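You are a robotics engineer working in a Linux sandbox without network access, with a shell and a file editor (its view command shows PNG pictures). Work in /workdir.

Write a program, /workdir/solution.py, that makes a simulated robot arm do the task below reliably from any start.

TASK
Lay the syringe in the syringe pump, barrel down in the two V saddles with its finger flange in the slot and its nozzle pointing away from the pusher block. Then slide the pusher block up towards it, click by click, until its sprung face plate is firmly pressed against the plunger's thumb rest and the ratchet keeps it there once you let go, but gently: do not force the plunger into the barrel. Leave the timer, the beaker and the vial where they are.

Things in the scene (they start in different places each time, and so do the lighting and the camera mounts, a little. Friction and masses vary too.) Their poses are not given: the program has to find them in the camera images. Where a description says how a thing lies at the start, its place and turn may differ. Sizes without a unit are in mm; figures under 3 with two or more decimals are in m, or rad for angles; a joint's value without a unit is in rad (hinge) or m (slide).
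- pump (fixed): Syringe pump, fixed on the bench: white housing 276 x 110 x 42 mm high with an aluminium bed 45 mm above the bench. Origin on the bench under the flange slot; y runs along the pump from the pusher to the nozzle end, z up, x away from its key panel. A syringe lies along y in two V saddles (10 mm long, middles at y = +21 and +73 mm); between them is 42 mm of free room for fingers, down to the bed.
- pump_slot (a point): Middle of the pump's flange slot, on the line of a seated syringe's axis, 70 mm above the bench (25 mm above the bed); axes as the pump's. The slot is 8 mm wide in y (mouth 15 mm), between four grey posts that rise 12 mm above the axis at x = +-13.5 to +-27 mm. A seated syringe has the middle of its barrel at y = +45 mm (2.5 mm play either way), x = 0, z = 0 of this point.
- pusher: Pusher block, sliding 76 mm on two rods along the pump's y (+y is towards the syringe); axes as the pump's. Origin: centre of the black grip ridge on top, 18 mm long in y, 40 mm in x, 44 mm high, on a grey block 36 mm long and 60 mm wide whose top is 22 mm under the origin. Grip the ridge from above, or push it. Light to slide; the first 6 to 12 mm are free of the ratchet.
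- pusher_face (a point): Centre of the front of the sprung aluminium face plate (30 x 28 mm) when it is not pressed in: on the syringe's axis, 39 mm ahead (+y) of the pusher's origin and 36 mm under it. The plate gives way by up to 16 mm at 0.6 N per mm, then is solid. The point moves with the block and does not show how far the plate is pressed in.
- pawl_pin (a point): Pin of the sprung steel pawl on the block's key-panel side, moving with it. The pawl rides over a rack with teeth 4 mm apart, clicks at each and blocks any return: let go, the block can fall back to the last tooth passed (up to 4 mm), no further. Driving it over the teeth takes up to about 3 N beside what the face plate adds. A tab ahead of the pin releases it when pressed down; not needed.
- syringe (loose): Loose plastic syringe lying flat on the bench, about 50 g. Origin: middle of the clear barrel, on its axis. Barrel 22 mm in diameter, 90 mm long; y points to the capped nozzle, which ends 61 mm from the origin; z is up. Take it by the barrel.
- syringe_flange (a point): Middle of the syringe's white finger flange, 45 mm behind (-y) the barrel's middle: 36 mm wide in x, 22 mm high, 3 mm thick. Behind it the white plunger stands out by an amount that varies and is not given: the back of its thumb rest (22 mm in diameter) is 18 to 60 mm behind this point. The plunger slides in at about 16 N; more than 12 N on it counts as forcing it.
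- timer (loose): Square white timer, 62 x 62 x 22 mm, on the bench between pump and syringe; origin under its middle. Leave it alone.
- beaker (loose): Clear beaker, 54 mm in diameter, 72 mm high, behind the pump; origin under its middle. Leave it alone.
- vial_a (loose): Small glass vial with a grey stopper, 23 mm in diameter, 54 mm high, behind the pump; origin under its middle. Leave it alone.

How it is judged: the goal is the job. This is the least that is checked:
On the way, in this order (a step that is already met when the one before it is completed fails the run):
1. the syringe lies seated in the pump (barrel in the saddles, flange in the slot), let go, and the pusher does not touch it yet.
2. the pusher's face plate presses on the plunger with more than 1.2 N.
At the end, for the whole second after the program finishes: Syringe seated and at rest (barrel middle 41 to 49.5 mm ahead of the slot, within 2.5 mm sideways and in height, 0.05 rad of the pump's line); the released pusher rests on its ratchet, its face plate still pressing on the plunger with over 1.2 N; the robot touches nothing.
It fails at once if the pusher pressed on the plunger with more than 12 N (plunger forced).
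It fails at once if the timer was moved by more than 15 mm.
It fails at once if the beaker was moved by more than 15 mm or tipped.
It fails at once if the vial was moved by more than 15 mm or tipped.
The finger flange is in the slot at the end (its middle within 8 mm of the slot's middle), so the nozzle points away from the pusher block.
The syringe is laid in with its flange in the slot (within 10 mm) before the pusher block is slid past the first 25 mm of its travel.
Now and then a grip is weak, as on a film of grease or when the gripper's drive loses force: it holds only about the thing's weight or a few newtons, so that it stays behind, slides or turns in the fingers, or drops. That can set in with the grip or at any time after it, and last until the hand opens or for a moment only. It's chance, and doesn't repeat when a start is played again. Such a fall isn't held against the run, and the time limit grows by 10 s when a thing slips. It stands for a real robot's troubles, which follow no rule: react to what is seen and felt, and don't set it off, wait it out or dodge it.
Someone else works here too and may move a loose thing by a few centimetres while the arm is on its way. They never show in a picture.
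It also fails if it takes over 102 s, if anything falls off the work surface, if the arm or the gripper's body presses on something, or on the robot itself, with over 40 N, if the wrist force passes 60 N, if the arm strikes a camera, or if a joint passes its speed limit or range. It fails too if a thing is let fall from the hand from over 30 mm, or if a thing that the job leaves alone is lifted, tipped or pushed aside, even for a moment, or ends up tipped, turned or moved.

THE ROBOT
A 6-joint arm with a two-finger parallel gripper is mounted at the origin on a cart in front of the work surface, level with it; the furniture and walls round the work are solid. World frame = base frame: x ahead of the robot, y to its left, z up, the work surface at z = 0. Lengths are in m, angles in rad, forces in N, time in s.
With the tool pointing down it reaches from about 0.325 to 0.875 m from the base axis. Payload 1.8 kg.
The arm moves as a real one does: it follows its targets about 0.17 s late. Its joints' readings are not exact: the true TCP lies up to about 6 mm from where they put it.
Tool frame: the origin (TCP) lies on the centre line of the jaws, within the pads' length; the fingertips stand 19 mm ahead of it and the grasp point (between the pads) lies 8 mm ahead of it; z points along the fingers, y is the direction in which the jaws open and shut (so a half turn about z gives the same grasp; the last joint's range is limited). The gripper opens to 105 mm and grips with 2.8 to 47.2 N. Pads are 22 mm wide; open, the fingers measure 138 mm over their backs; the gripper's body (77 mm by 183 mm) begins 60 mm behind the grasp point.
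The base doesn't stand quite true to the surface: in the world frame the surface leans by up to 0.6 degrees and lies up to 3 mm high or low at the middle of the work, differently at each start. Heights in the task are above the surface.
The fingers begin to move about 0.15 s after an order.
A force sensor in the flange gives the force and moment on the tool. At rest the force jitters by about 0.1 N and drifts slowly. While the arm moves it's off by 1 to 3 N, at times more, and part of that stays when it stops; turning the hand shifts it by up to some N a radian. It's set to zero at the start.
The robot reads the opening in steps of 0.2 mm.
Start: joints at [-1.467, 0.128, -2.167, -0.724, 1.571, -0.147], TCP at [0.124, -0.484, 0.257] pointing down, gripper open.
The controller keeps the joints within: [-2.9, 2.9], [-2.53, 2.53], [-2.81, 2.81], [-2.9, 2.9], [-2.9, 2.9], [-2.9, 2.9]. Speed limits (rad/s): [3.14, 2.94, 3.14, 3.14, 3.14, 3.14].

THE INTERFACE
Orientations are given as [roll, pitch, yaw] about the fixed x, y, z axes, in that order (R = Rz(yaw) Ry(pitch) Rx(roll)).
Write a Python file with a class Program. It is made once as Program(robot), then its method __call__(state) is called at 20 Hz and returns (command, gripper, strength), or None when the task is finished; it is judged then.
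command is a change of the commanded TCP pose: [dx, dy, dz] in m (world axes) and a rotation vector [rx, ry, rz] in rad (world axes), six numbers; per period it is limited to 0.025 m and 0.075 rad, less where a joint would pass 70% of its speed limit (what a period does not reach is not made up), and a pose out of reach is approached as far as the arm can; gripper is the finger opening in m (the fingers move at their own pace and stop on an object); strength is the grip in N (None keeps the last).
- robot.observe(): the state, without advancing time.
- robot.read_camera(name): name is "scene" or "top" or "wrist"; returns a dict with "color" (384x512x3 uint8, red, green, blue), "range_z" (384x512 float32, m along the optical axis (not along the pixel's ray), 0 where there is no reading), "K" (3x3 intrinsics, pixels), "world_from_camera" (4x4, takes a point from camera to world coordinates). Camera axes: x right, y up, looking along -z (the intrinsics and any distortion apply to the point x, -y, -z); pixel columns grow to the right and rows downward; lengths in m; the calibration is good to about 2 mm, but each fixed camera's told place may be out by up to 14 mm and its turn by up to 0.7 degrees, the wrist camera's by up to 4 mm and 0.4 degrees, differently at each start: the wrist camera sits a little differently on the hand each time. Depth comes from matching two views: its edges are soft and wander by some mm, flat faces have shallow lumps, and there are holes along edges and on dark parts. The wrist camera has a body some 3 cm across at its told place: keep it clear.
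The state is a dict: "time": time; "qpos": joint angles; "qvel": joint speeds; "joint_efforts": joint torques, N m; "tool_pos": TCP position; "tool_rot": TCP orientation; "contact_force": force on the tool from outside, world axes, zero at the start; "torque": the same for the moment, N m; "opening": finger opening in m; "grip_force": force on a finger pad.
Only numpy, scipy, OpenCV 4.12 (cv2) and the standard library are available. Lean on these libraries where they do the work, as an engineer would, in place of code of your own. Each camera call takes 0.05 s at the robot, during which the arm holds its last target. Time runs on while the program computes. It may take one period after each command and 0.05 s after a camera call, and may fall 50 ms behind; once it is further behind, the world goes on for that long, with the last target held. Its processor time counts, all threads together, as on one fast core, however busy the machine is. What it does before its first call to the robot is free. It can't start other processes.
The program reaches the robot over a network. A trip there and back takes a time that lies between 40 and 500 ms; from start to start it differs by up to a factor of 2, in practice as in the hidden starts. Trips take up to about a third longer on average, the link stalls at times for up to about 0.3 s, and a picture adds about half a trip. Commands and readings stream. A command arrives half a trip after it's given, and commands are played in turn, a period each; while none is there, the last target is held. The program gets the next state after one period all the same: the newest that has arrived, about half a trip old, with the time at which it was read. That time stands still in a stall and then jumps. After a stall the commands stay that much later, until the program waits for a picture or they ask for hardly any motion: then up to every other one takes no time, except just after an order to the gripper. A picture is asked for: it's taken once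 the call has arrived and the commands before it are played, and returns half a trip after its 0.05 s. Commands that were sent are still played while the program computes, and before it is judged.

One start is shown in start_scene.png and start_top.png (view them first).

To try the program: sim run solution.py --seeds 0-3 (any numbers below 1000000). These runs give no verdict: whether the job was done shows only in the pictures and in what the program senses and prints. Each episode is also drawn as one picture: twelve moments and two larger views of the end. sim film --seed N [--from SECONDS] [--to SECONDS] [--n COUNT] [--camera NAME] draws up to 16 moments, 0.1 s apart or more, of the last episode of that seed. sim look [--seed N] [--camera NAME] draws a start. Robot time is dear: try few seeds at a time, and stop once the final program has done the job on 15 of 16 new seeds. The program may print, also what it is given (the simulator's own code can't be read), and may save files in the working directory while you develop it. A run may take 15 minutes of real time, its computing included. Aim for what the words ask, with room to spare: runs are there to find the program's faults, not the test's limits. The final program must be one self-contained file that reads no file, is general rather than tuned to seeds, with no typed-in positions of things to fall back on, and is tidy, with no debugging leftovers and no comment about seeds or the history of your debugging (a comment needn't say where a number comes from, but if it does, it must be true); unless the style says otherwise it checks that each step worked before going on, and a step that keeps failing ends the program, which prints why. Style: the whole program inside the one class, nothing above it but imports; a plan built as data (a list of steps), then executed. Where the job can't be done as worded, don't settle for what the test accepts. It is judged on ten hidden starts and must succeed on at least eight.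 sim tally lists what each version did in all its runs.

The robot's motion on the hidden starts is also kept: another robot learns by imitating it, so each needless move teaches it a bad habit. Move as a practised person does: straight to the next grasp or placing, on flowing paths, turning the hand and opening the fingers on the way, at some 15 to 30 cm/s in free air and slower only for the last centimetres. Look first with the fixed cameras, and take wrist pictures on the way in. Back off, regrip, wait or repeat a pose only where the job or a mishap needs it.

View /workdir/start_scene.png

View /workdir/start_top.png

```bash
cd /workdir; ls -la; sim --help; sim run --help; sim look --help; nproc; python3 -c "import matplotlib; print('mpl')"
```

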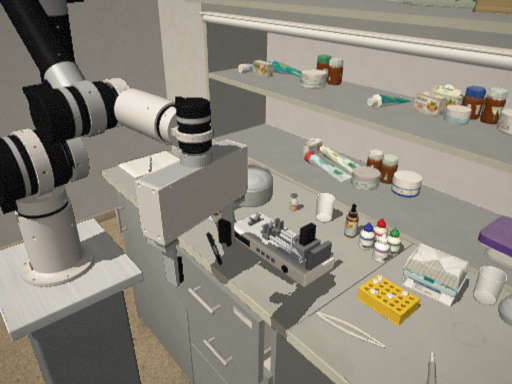

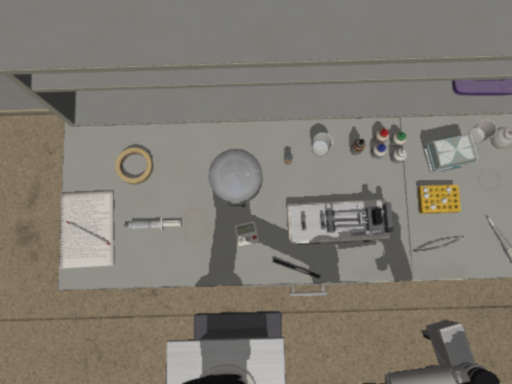

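```text
total 544
drwxr-xr-x  3 agent agent   4096 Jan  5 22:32 .
drwxr-xr-x 23 root  root    4096 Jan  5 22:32 ..
drwxr-xr-x  2 agent agent   4096 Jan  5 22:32 pics
-rw-r--r--  1 agent agent 335368 Jan  1  1970 start_scene.png
-rw-r--r--  1 agent agent 208138 Jan  1  1970 start_top.png
usage: sim [-h] {run,look,film,tally} ...

positional arguments:
  {run,look,film,tally}

options:
  -h, --help            show this help message and exit
usage: sim run [-h] [--seeds SEEDS] [--film] program

positional arguments:
  program

options:
  -h, --help     show this help message and exit
  --seeds SEEDS
  --film
usage: sim look [-h] [--seed SEED] [--camera CAMERA]

options:
  -h, --help       show this help message and exit
  --seed SEED
  --camera CAMERA
4
Traceback (most recent call last):
  File "<string>", line 1, in <module>
    import matplotlib; print('mpl')
    ^^^^^^^^^^^^^^^^^
ModuleNotFoundError: No module named 'matplotlib'
```

```bash
cd /workdir; mkdir -p data; cat > grab.py <<'E'
import numpy as np, pickle, time, os
class Program:
    def __init__(s, robot):
        s.r=robot
    def __call__(s, st):
        d={}
        for n in ("top","scene","wrist"):
            d[n]=s.r.read_camera(n); print(n, s.r.observe()["time"])
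        d["state"]=st
        print(st)
        for n in ("top","scene","wrist"): print(n,list(d[n].keys()),d[n]["K"],d[n]["world_from_camera"])
        k="%.5f"%d["top"]["world_from_camera"][0,3]
        print("KEY",k)
        pickle.dump(d,open(f"data/s_{k}.pkl","wb"))
        return None
E
time sim run grab.py --seeds 0-1; ls data pics
```

```text
seed 0: ran (2.25 s)
  peaks (forces smoothed over 0.04 s; joint_speed as a share of its limit): {'wrist_N': 0.01, 'joint_speed': 0.0}
  printed:
    top 0.2167
    scene 0.55
    wrist 0.8333
    {'time': 0.0, 'qpos': array([-1.46671329,  0.12878781, -2.16787237, -0.72373537,  1.57080234,
           -0.14673827]), 'qvel': array([ 0.00190529, -0.0010378 , -0.00386126, -0.00095162, -0.00303111,
           -0.00017658]), 'joint_efforts': array([ 9.65345505e-04, -1.63480963e+01,  1.27993480e+01, -3.34525196e+00,
           -1.32227331e-02,  1.96484809e-02]), 'tool_pos': array([ 0.12404033, -0.48383237,  0.25659971]), 'tool_rot': array([-3.14127550e+00,  2.10473669e-03, -1.31997469e+00]), 'contact_force': array([0., 0., 0.]), 'torque': array([-6.93017145e-05, -9.75097264e-04,  5.89846476e-04]), 'grip_force': 0.0, 'opening': 0.105324}
    top ['color', 'range_z', 'K', 'world_from_camera'] [[493.03562454   0.         258.35873507]
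     [  0.         493.03562454 190.43290957]
     [  0.           0.           1.        ]] [[-0.00306658  0.98846268 -0.15143356  0.3381909 ]
     [-0.99998712 -0.00364369 -0.00353365 -0.10325471]
     [-0.00404466  0.15142077  0.98846112  1.39428551]
     [ 0.          0.          0.          1.        ]]
    scene ['color', 'range_z', 'K', 'world_from_camera'] [[405.82873136   0.         248.53587196]
     [  0.         405.82873136 187.81842382]
     [  0.           0.           1.        ]] [[ 0.76363982  0.3158409  -0.56311521 -0.15769243]
     [-0.64446734  0.32028552 -0.69431912 -0.95412899]
     [-0.03893673  0.89311909  0.44813193  0.6282317 ]
     [ 0.          0.          0.          1.        ]]
    wrist ['color', 'range_z', 'K', 'world_from_camera'] [[281.78306744   0.         252.55993684]
     [  0.         281.78306744 193.53954556]
     [  0.           0.           1.        ]] [[-9.68498378e-01  2.41220940e-01  6.18332490e-02  1.51241926e-01]
     [-2.49019534e-01 -9.38569424e-01 -2.38907319e-01 -5.45395272e-01]
     [ 4.05348869e-04 -2.46779038e-01  9.69071691e-01  3.91289552e-01]
     [ 0.00000000e+00  0.00000000e+00  0.00000000e+00  1.00000000e+00]]
    KEY 0.33819
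seed 1: ran (2.18 s)
  peaks (forces smoothed over 0.04 s; joint_speed as a share of its limit): {'wrist_N': 0.02, 'joint_speed': 0.0}
  printed:
    top 0.225
    scene 0.4833
    wrist 0.7583
    {'time': 0.0, 'qpos': array([-1.46670187,  0.12880891, -2.16789385, -0.72375374,  1.57080313,
           -0.1466906 ]), 'qvel': array([-0.00078391,  0.00054146, -0.00304818, -0.00065795,  0.00434672,
            0.00318656]), 'joint_efforts': array([  0.18975217, -16.52289955,  19.34179865,  -3.33360416,
             0.04906006,   0.04595199]), 'tool_pos': array([ 0.12404542, -0.48382535,  0.2565835 ]), 'tool_rot': array([-3.14127127e+00,  2.12857682e-03, -1.32001094e+00]), 'contact_force': array([0., 0., 0.]), 'torque': array([0.01130193, 0.00753419, 0.00425869]), 'grip_force': 0.0, 'opening': 0.105324}
    top ['color', 'range_z', 'K', 'world_from_camera'] [[493.03562454   0.         258.35873507]
     [  0.         493.03562454 190.43290957]
     [  0.           0.           1.        ]] [[-1.88801705e-02  9.92623381e-01 -1.19759605e-01  3.39268163e-01]
     [-9.99821696e-01 -1.87849221e-02  1.92428192e-03 -1.02408869e-01]
     [-3.39587626e-04  1.19774582e-01  9.92801055e-01  1.38210222e+00]
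     [ 0.00000000e+00  0.00000000e+00  0.00000000e+00  1.00000000e+00]]
    scene ['color', 'range_z', 'K', 'world_from_camera'] [[405.82873136   0.         248.53587196]
     [  0.         405.82873136 187.81842382]
     [  0.           0.           1.        ]] [[ 0.76922205  0.29764605 -0.56542396 -0.13297051]
     [-0.63889705  0.34387556 -0.68815707 -0.92955454]
     [-0.01039175  0.8905933   0.45468185  0.63088461]
     [ 0.          0.          0.          1.        ]]
    wrist ['color', 'range_z', 'K', 'world_from_camera'] [[281.78306744   0.         252.55993684]
     [  0.         281.78306744 193.53954556]
     [  0.           0.           1.        ]] [[-9.68499981e-01  2.41213877e-01  6.18356968e-02  1.51238844e-01]
     [-2.49013293e-01 -9.38570767e-01 -2.38908551e-01 -5.45397642e-01]
     [ 4.09119478e-04 -2.46780838e-01  9.69071231e-01  3.91292058e-01]
     [ 0.00000000e+00  0.00000000e+00  0.00000000e+00  1.00000000e+00]]
    KEY 0.33927
2 run
data:
s_0.33819.pkl
s_0.33927.pkl

pics:

real	0m9.782s
user	0m0.042s
sys	0m0.004s
```

```bash
cd /workdir; sim run grab.py --seeds 2-11 | grep -E "KEY|seed|wrist 0|wrist 1"; cat > v.py <<'E'
import pickle,glob,cv2,numpy as np,os
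fs=sorted(glob.glob("data/s_*.pkl"),key=os.path.getmtime)
print(fs)
D=[pickle.load(open(f,"rb")) for f in fs]
for n in("top","scene"):
  ims=[d[n]["color"][...,::-1] for d in D]
  cv2.imwrite(f"m_{n}.png",np.vstack([np.hstack(ims[i:i+3]) for i in range(0,12,3)]))
E
python3 v.py; sim look --seed 0; sim look --seed 0 --camera top; ls pics
```

View /workdir/m_top.png

View /workdir/m_scene.png

```text
seed 2: ran (2.17 s)
    wrist 0.7917
    KEY 0.31862
seed 3: ran (2.11 s)
    wrist 0.7417
    KEY 0.32144
seed 4: ran (2.14 s)
    wrist 0.775
    KEY 0.33974
seed 5: ran (2.36 s)
    wrist 0.9833
    KEY 0.30886
seed 6: ran (1.91 s)
    wrist 0.5583
    KEY 0.32292
seed 7: ran (2.19 s)
    wrist 0.8167
    KEY 0.32067
seed 8: ran (2.21 s)
    wrist 0.8333
    KEY 0.31218
seed 9: ran (1.92 s)
    wrist 0.5667
    KEY 0.32073
seed 10: ran (2.18 s)
    wrist 0.7833
    KEY 0.33143
seed 11: ran (1.96 s)
    wrist 0.6167
    KEY 0.29978
['data/s_0.33927.pkl', 'data/s_0.33819.pkl', 'data/s_0.31862.pkl', 'data/s_0.32144.pkl', 'data/s_0.30886.pkl', 'data/s_0.33974.pkl', 'data/s_0.32067.pkl', 'data/s_0.32292.pkl', 'data/s_0.32073.pkl', 'data/s_0.31218.pkl', 'data/s_0.29978.pkl', 'data/s_0.33143.pkl']
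picture: /workdir/pics/look_1.png
picture: /workdir/pics/look_2.png
look_1.png
look_2.png
```

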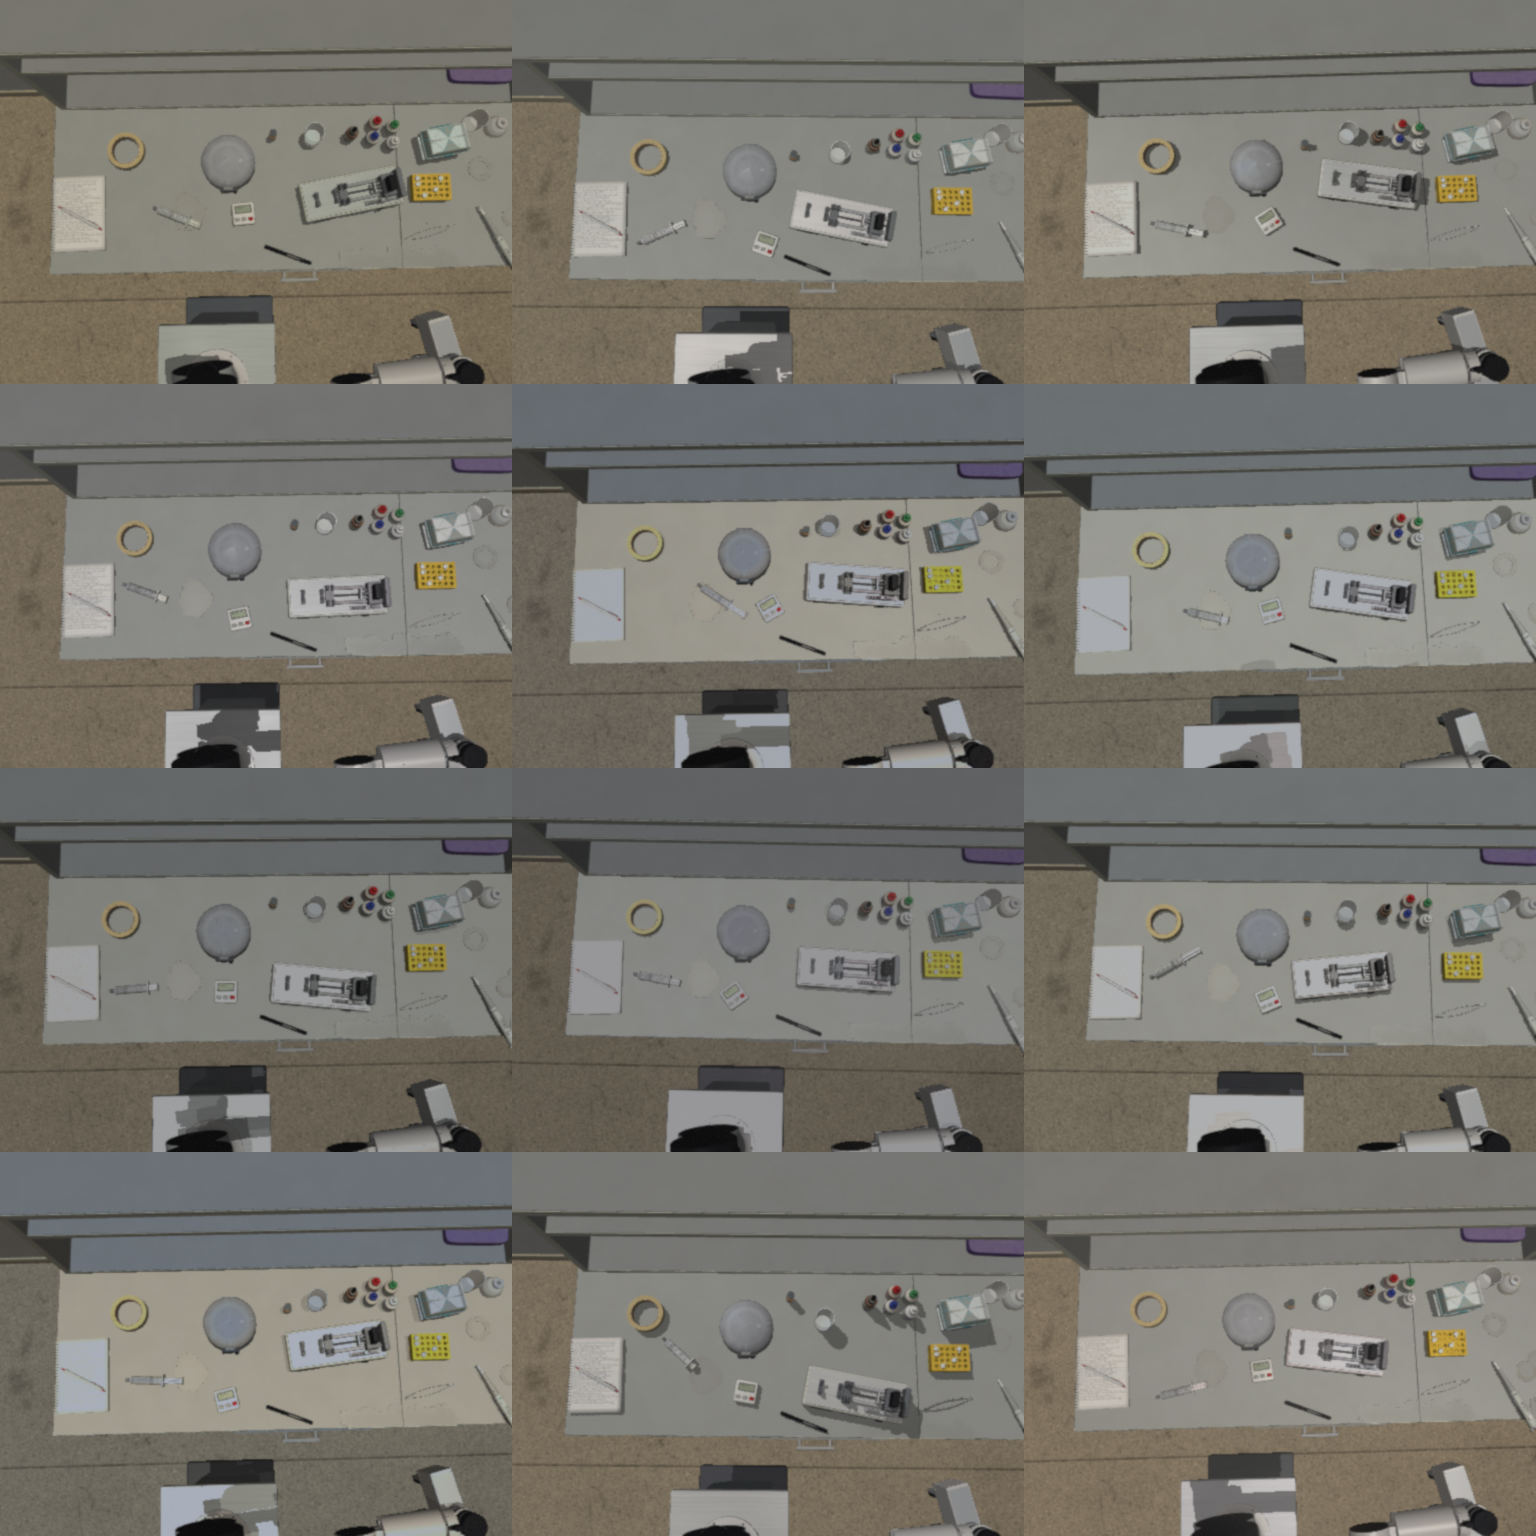

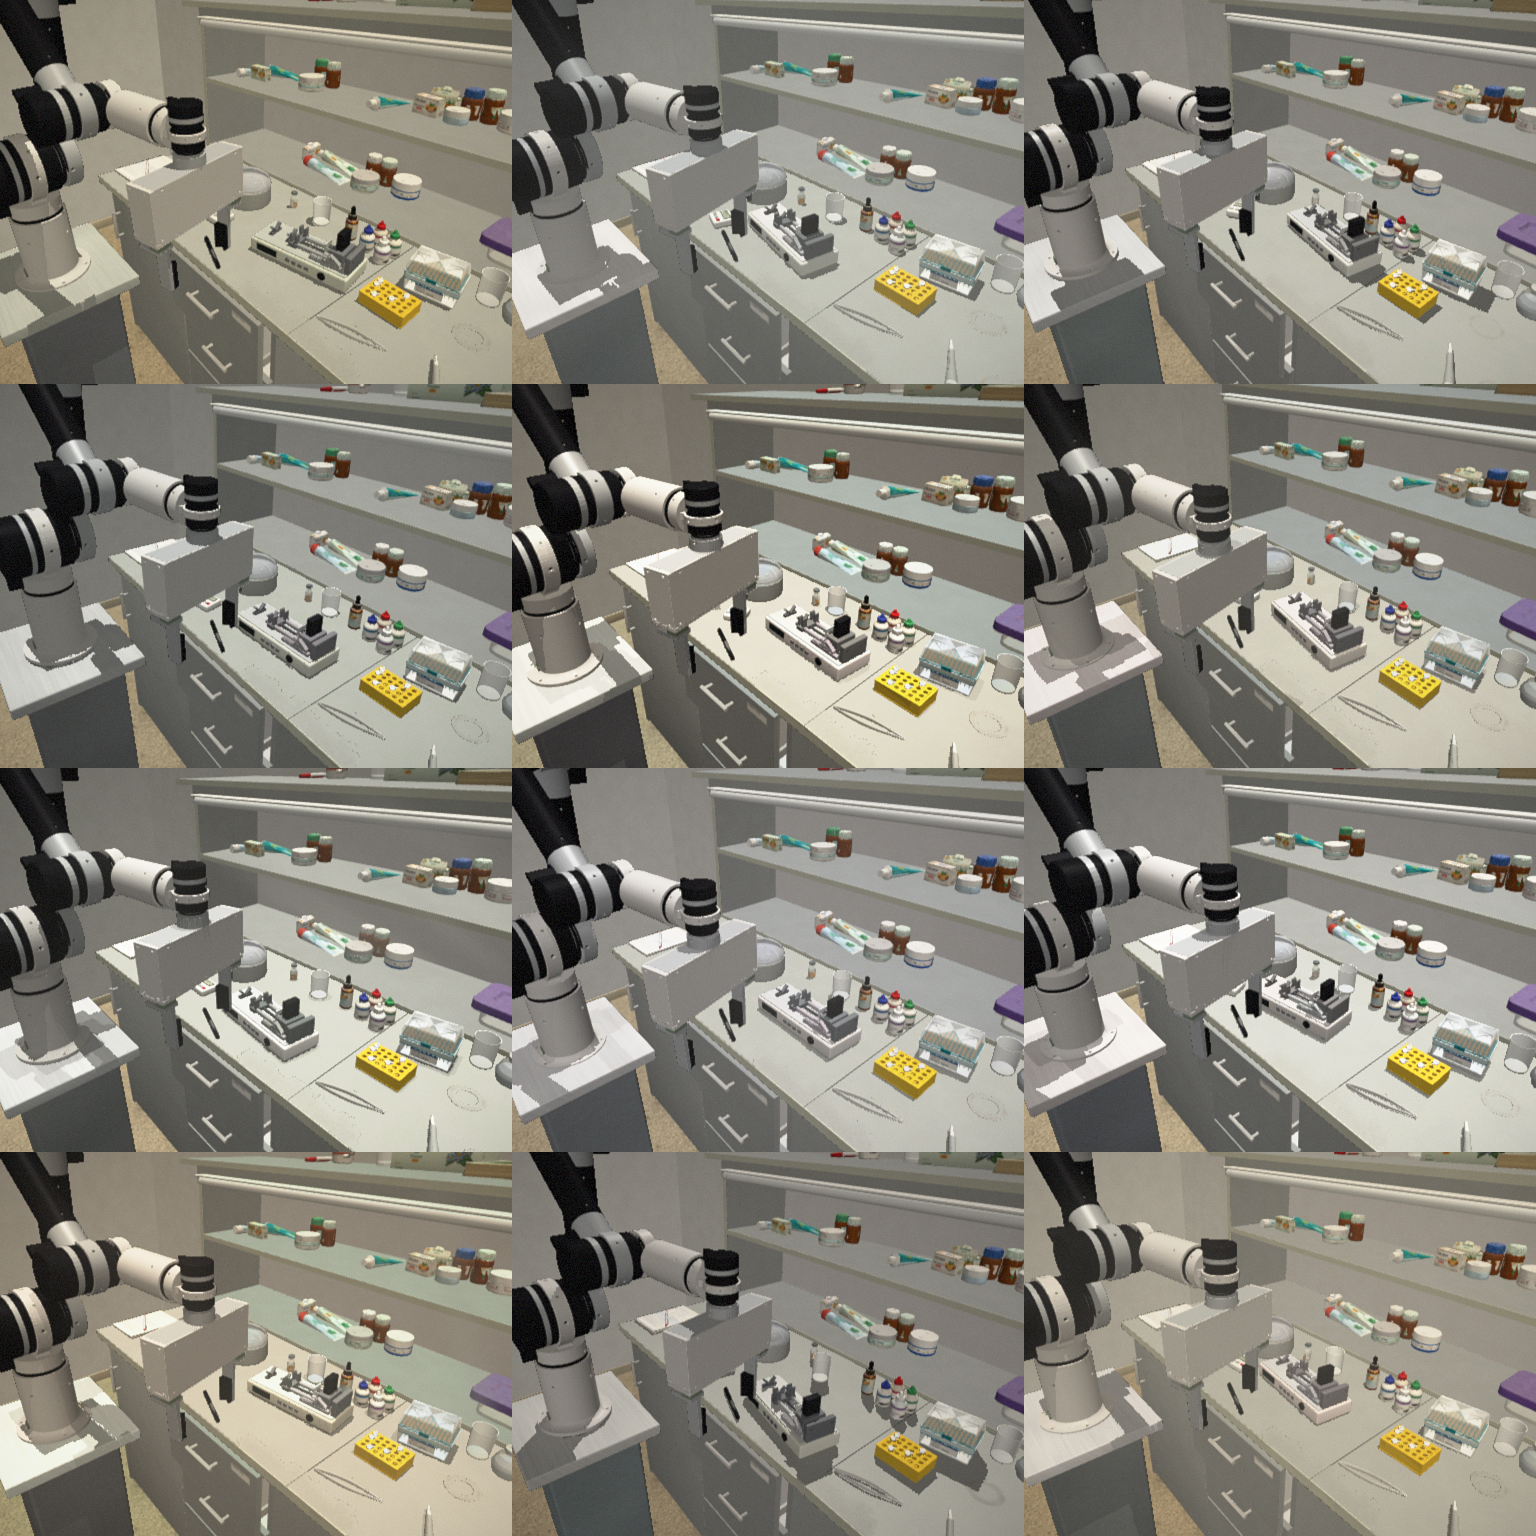

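```bash
cd /workdir; cat > u.py <<'E'
import pickle,glob,cv2,numpy as np,os
def cloud(c):
    K=c["K"];z=c["range_z"];v,u=np.mgrid[:z.shape[0],:z.shape[1]]
    p=np.stack([(u-K[0,2])/K[0,0]*z,-(v-K[1,2])/K[1,1]*z,-z],-1)
    T=c["world_from_camera"];return p@T[:3,:3].T+T[:3,3], z>0
def hm(c,lo,hi):
    P,ok=cloud(c)
    im=cv2.applyColorMap((np.clip((P[...,2]-lo)/(hi-lo),0,1)*255).astype(np.uint8),cv2.COLORMAP_TURBO);im[~ok]=0
    return im
KEYS=dict(zip(range(12),"0.33819 0.33927 0.31862 0.32144 0.33974 0.30886 0.32292 0.32067 0.31218 0.32073 0.33143 0.29978".split()))
def start(i): return pickle.load(open(f"data/s_{KEYS[i]}.pkl","rb"))
E
cat > v.py <<'E'
from u import *
R=[]
for i in (0,1,10):
    c=start(i)["top"]
    f=lambda im:cv2.resize(im[100:290,40:460],None,fx=2,fy=2,interpolation=cv2.INTER_NEAREST)
    R.append(np.hstack([f(hm(c,-.02,.04)),f(hm(c,0,.14))]))
cv2.imwrite("a.png",np.vstack(R))
P,ok=cloud(start(0)["top"])
for v in range(0,300,8): print(v,P[v,200].round(3))
E
python3 v.py
```

View /workdir/a.png

```text
0 [0.806 0.002 0.58 ]
8 [0.79  0.002 0.581]
16 [0.775 0.002 0.58 ]
24 [0.76  0.002 0.58 ]
32 [0.746 0.002 0.577]
40 [0.731 0.001 0.578]
48 [0.714 0.001 0.582]
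56 [0.7   0.001 0.58 ]
64 [ 0.338 -0.103  1.394]
72 [0.783 0.035 0.306]
80 [ 0.338 -0.103  1.394]
88 [0.846 0.069 0.033]
96 [0.826 0.07  0.023]
104 [0.801 0.069 0.025]
112 [0.776 0.069 0.029]
120 [0.756 0.07  0.015]
128 [0.733 0.07  0.014]
136 [0.71  0.07  0.011]
144 [0.687 0.07  0.008]
152 [0.663 0.069 0.01 ]
160 [0.639 0.069 0.012]
168 [0.616 0.069 0.007]
176 [0.592 0.068 0.015]
184 [0.569 0.067 0.013]
192 [0.546 0.067 0.012]
200 [0.523 0.066 0.017]
208 [0.5   0.066 0.016]
216 [0.478 0.066 0.011]
224 [0.455 0.065 0.016]
232 [0.433 0.065 0.014]
240 [0.411 0.065 0.01 ]
248 [0.388 0.065 0.013]
256 [0.366 0.064 0.014]
264 [0.344 0.065 0.008]
272 [0.322 0.064 0.01 ]
280 [ 0.338 -0.103  1.394]
288 [ 0.245  0.158 -0.772]
296 [ 0.211  0.158 -0.776]
```

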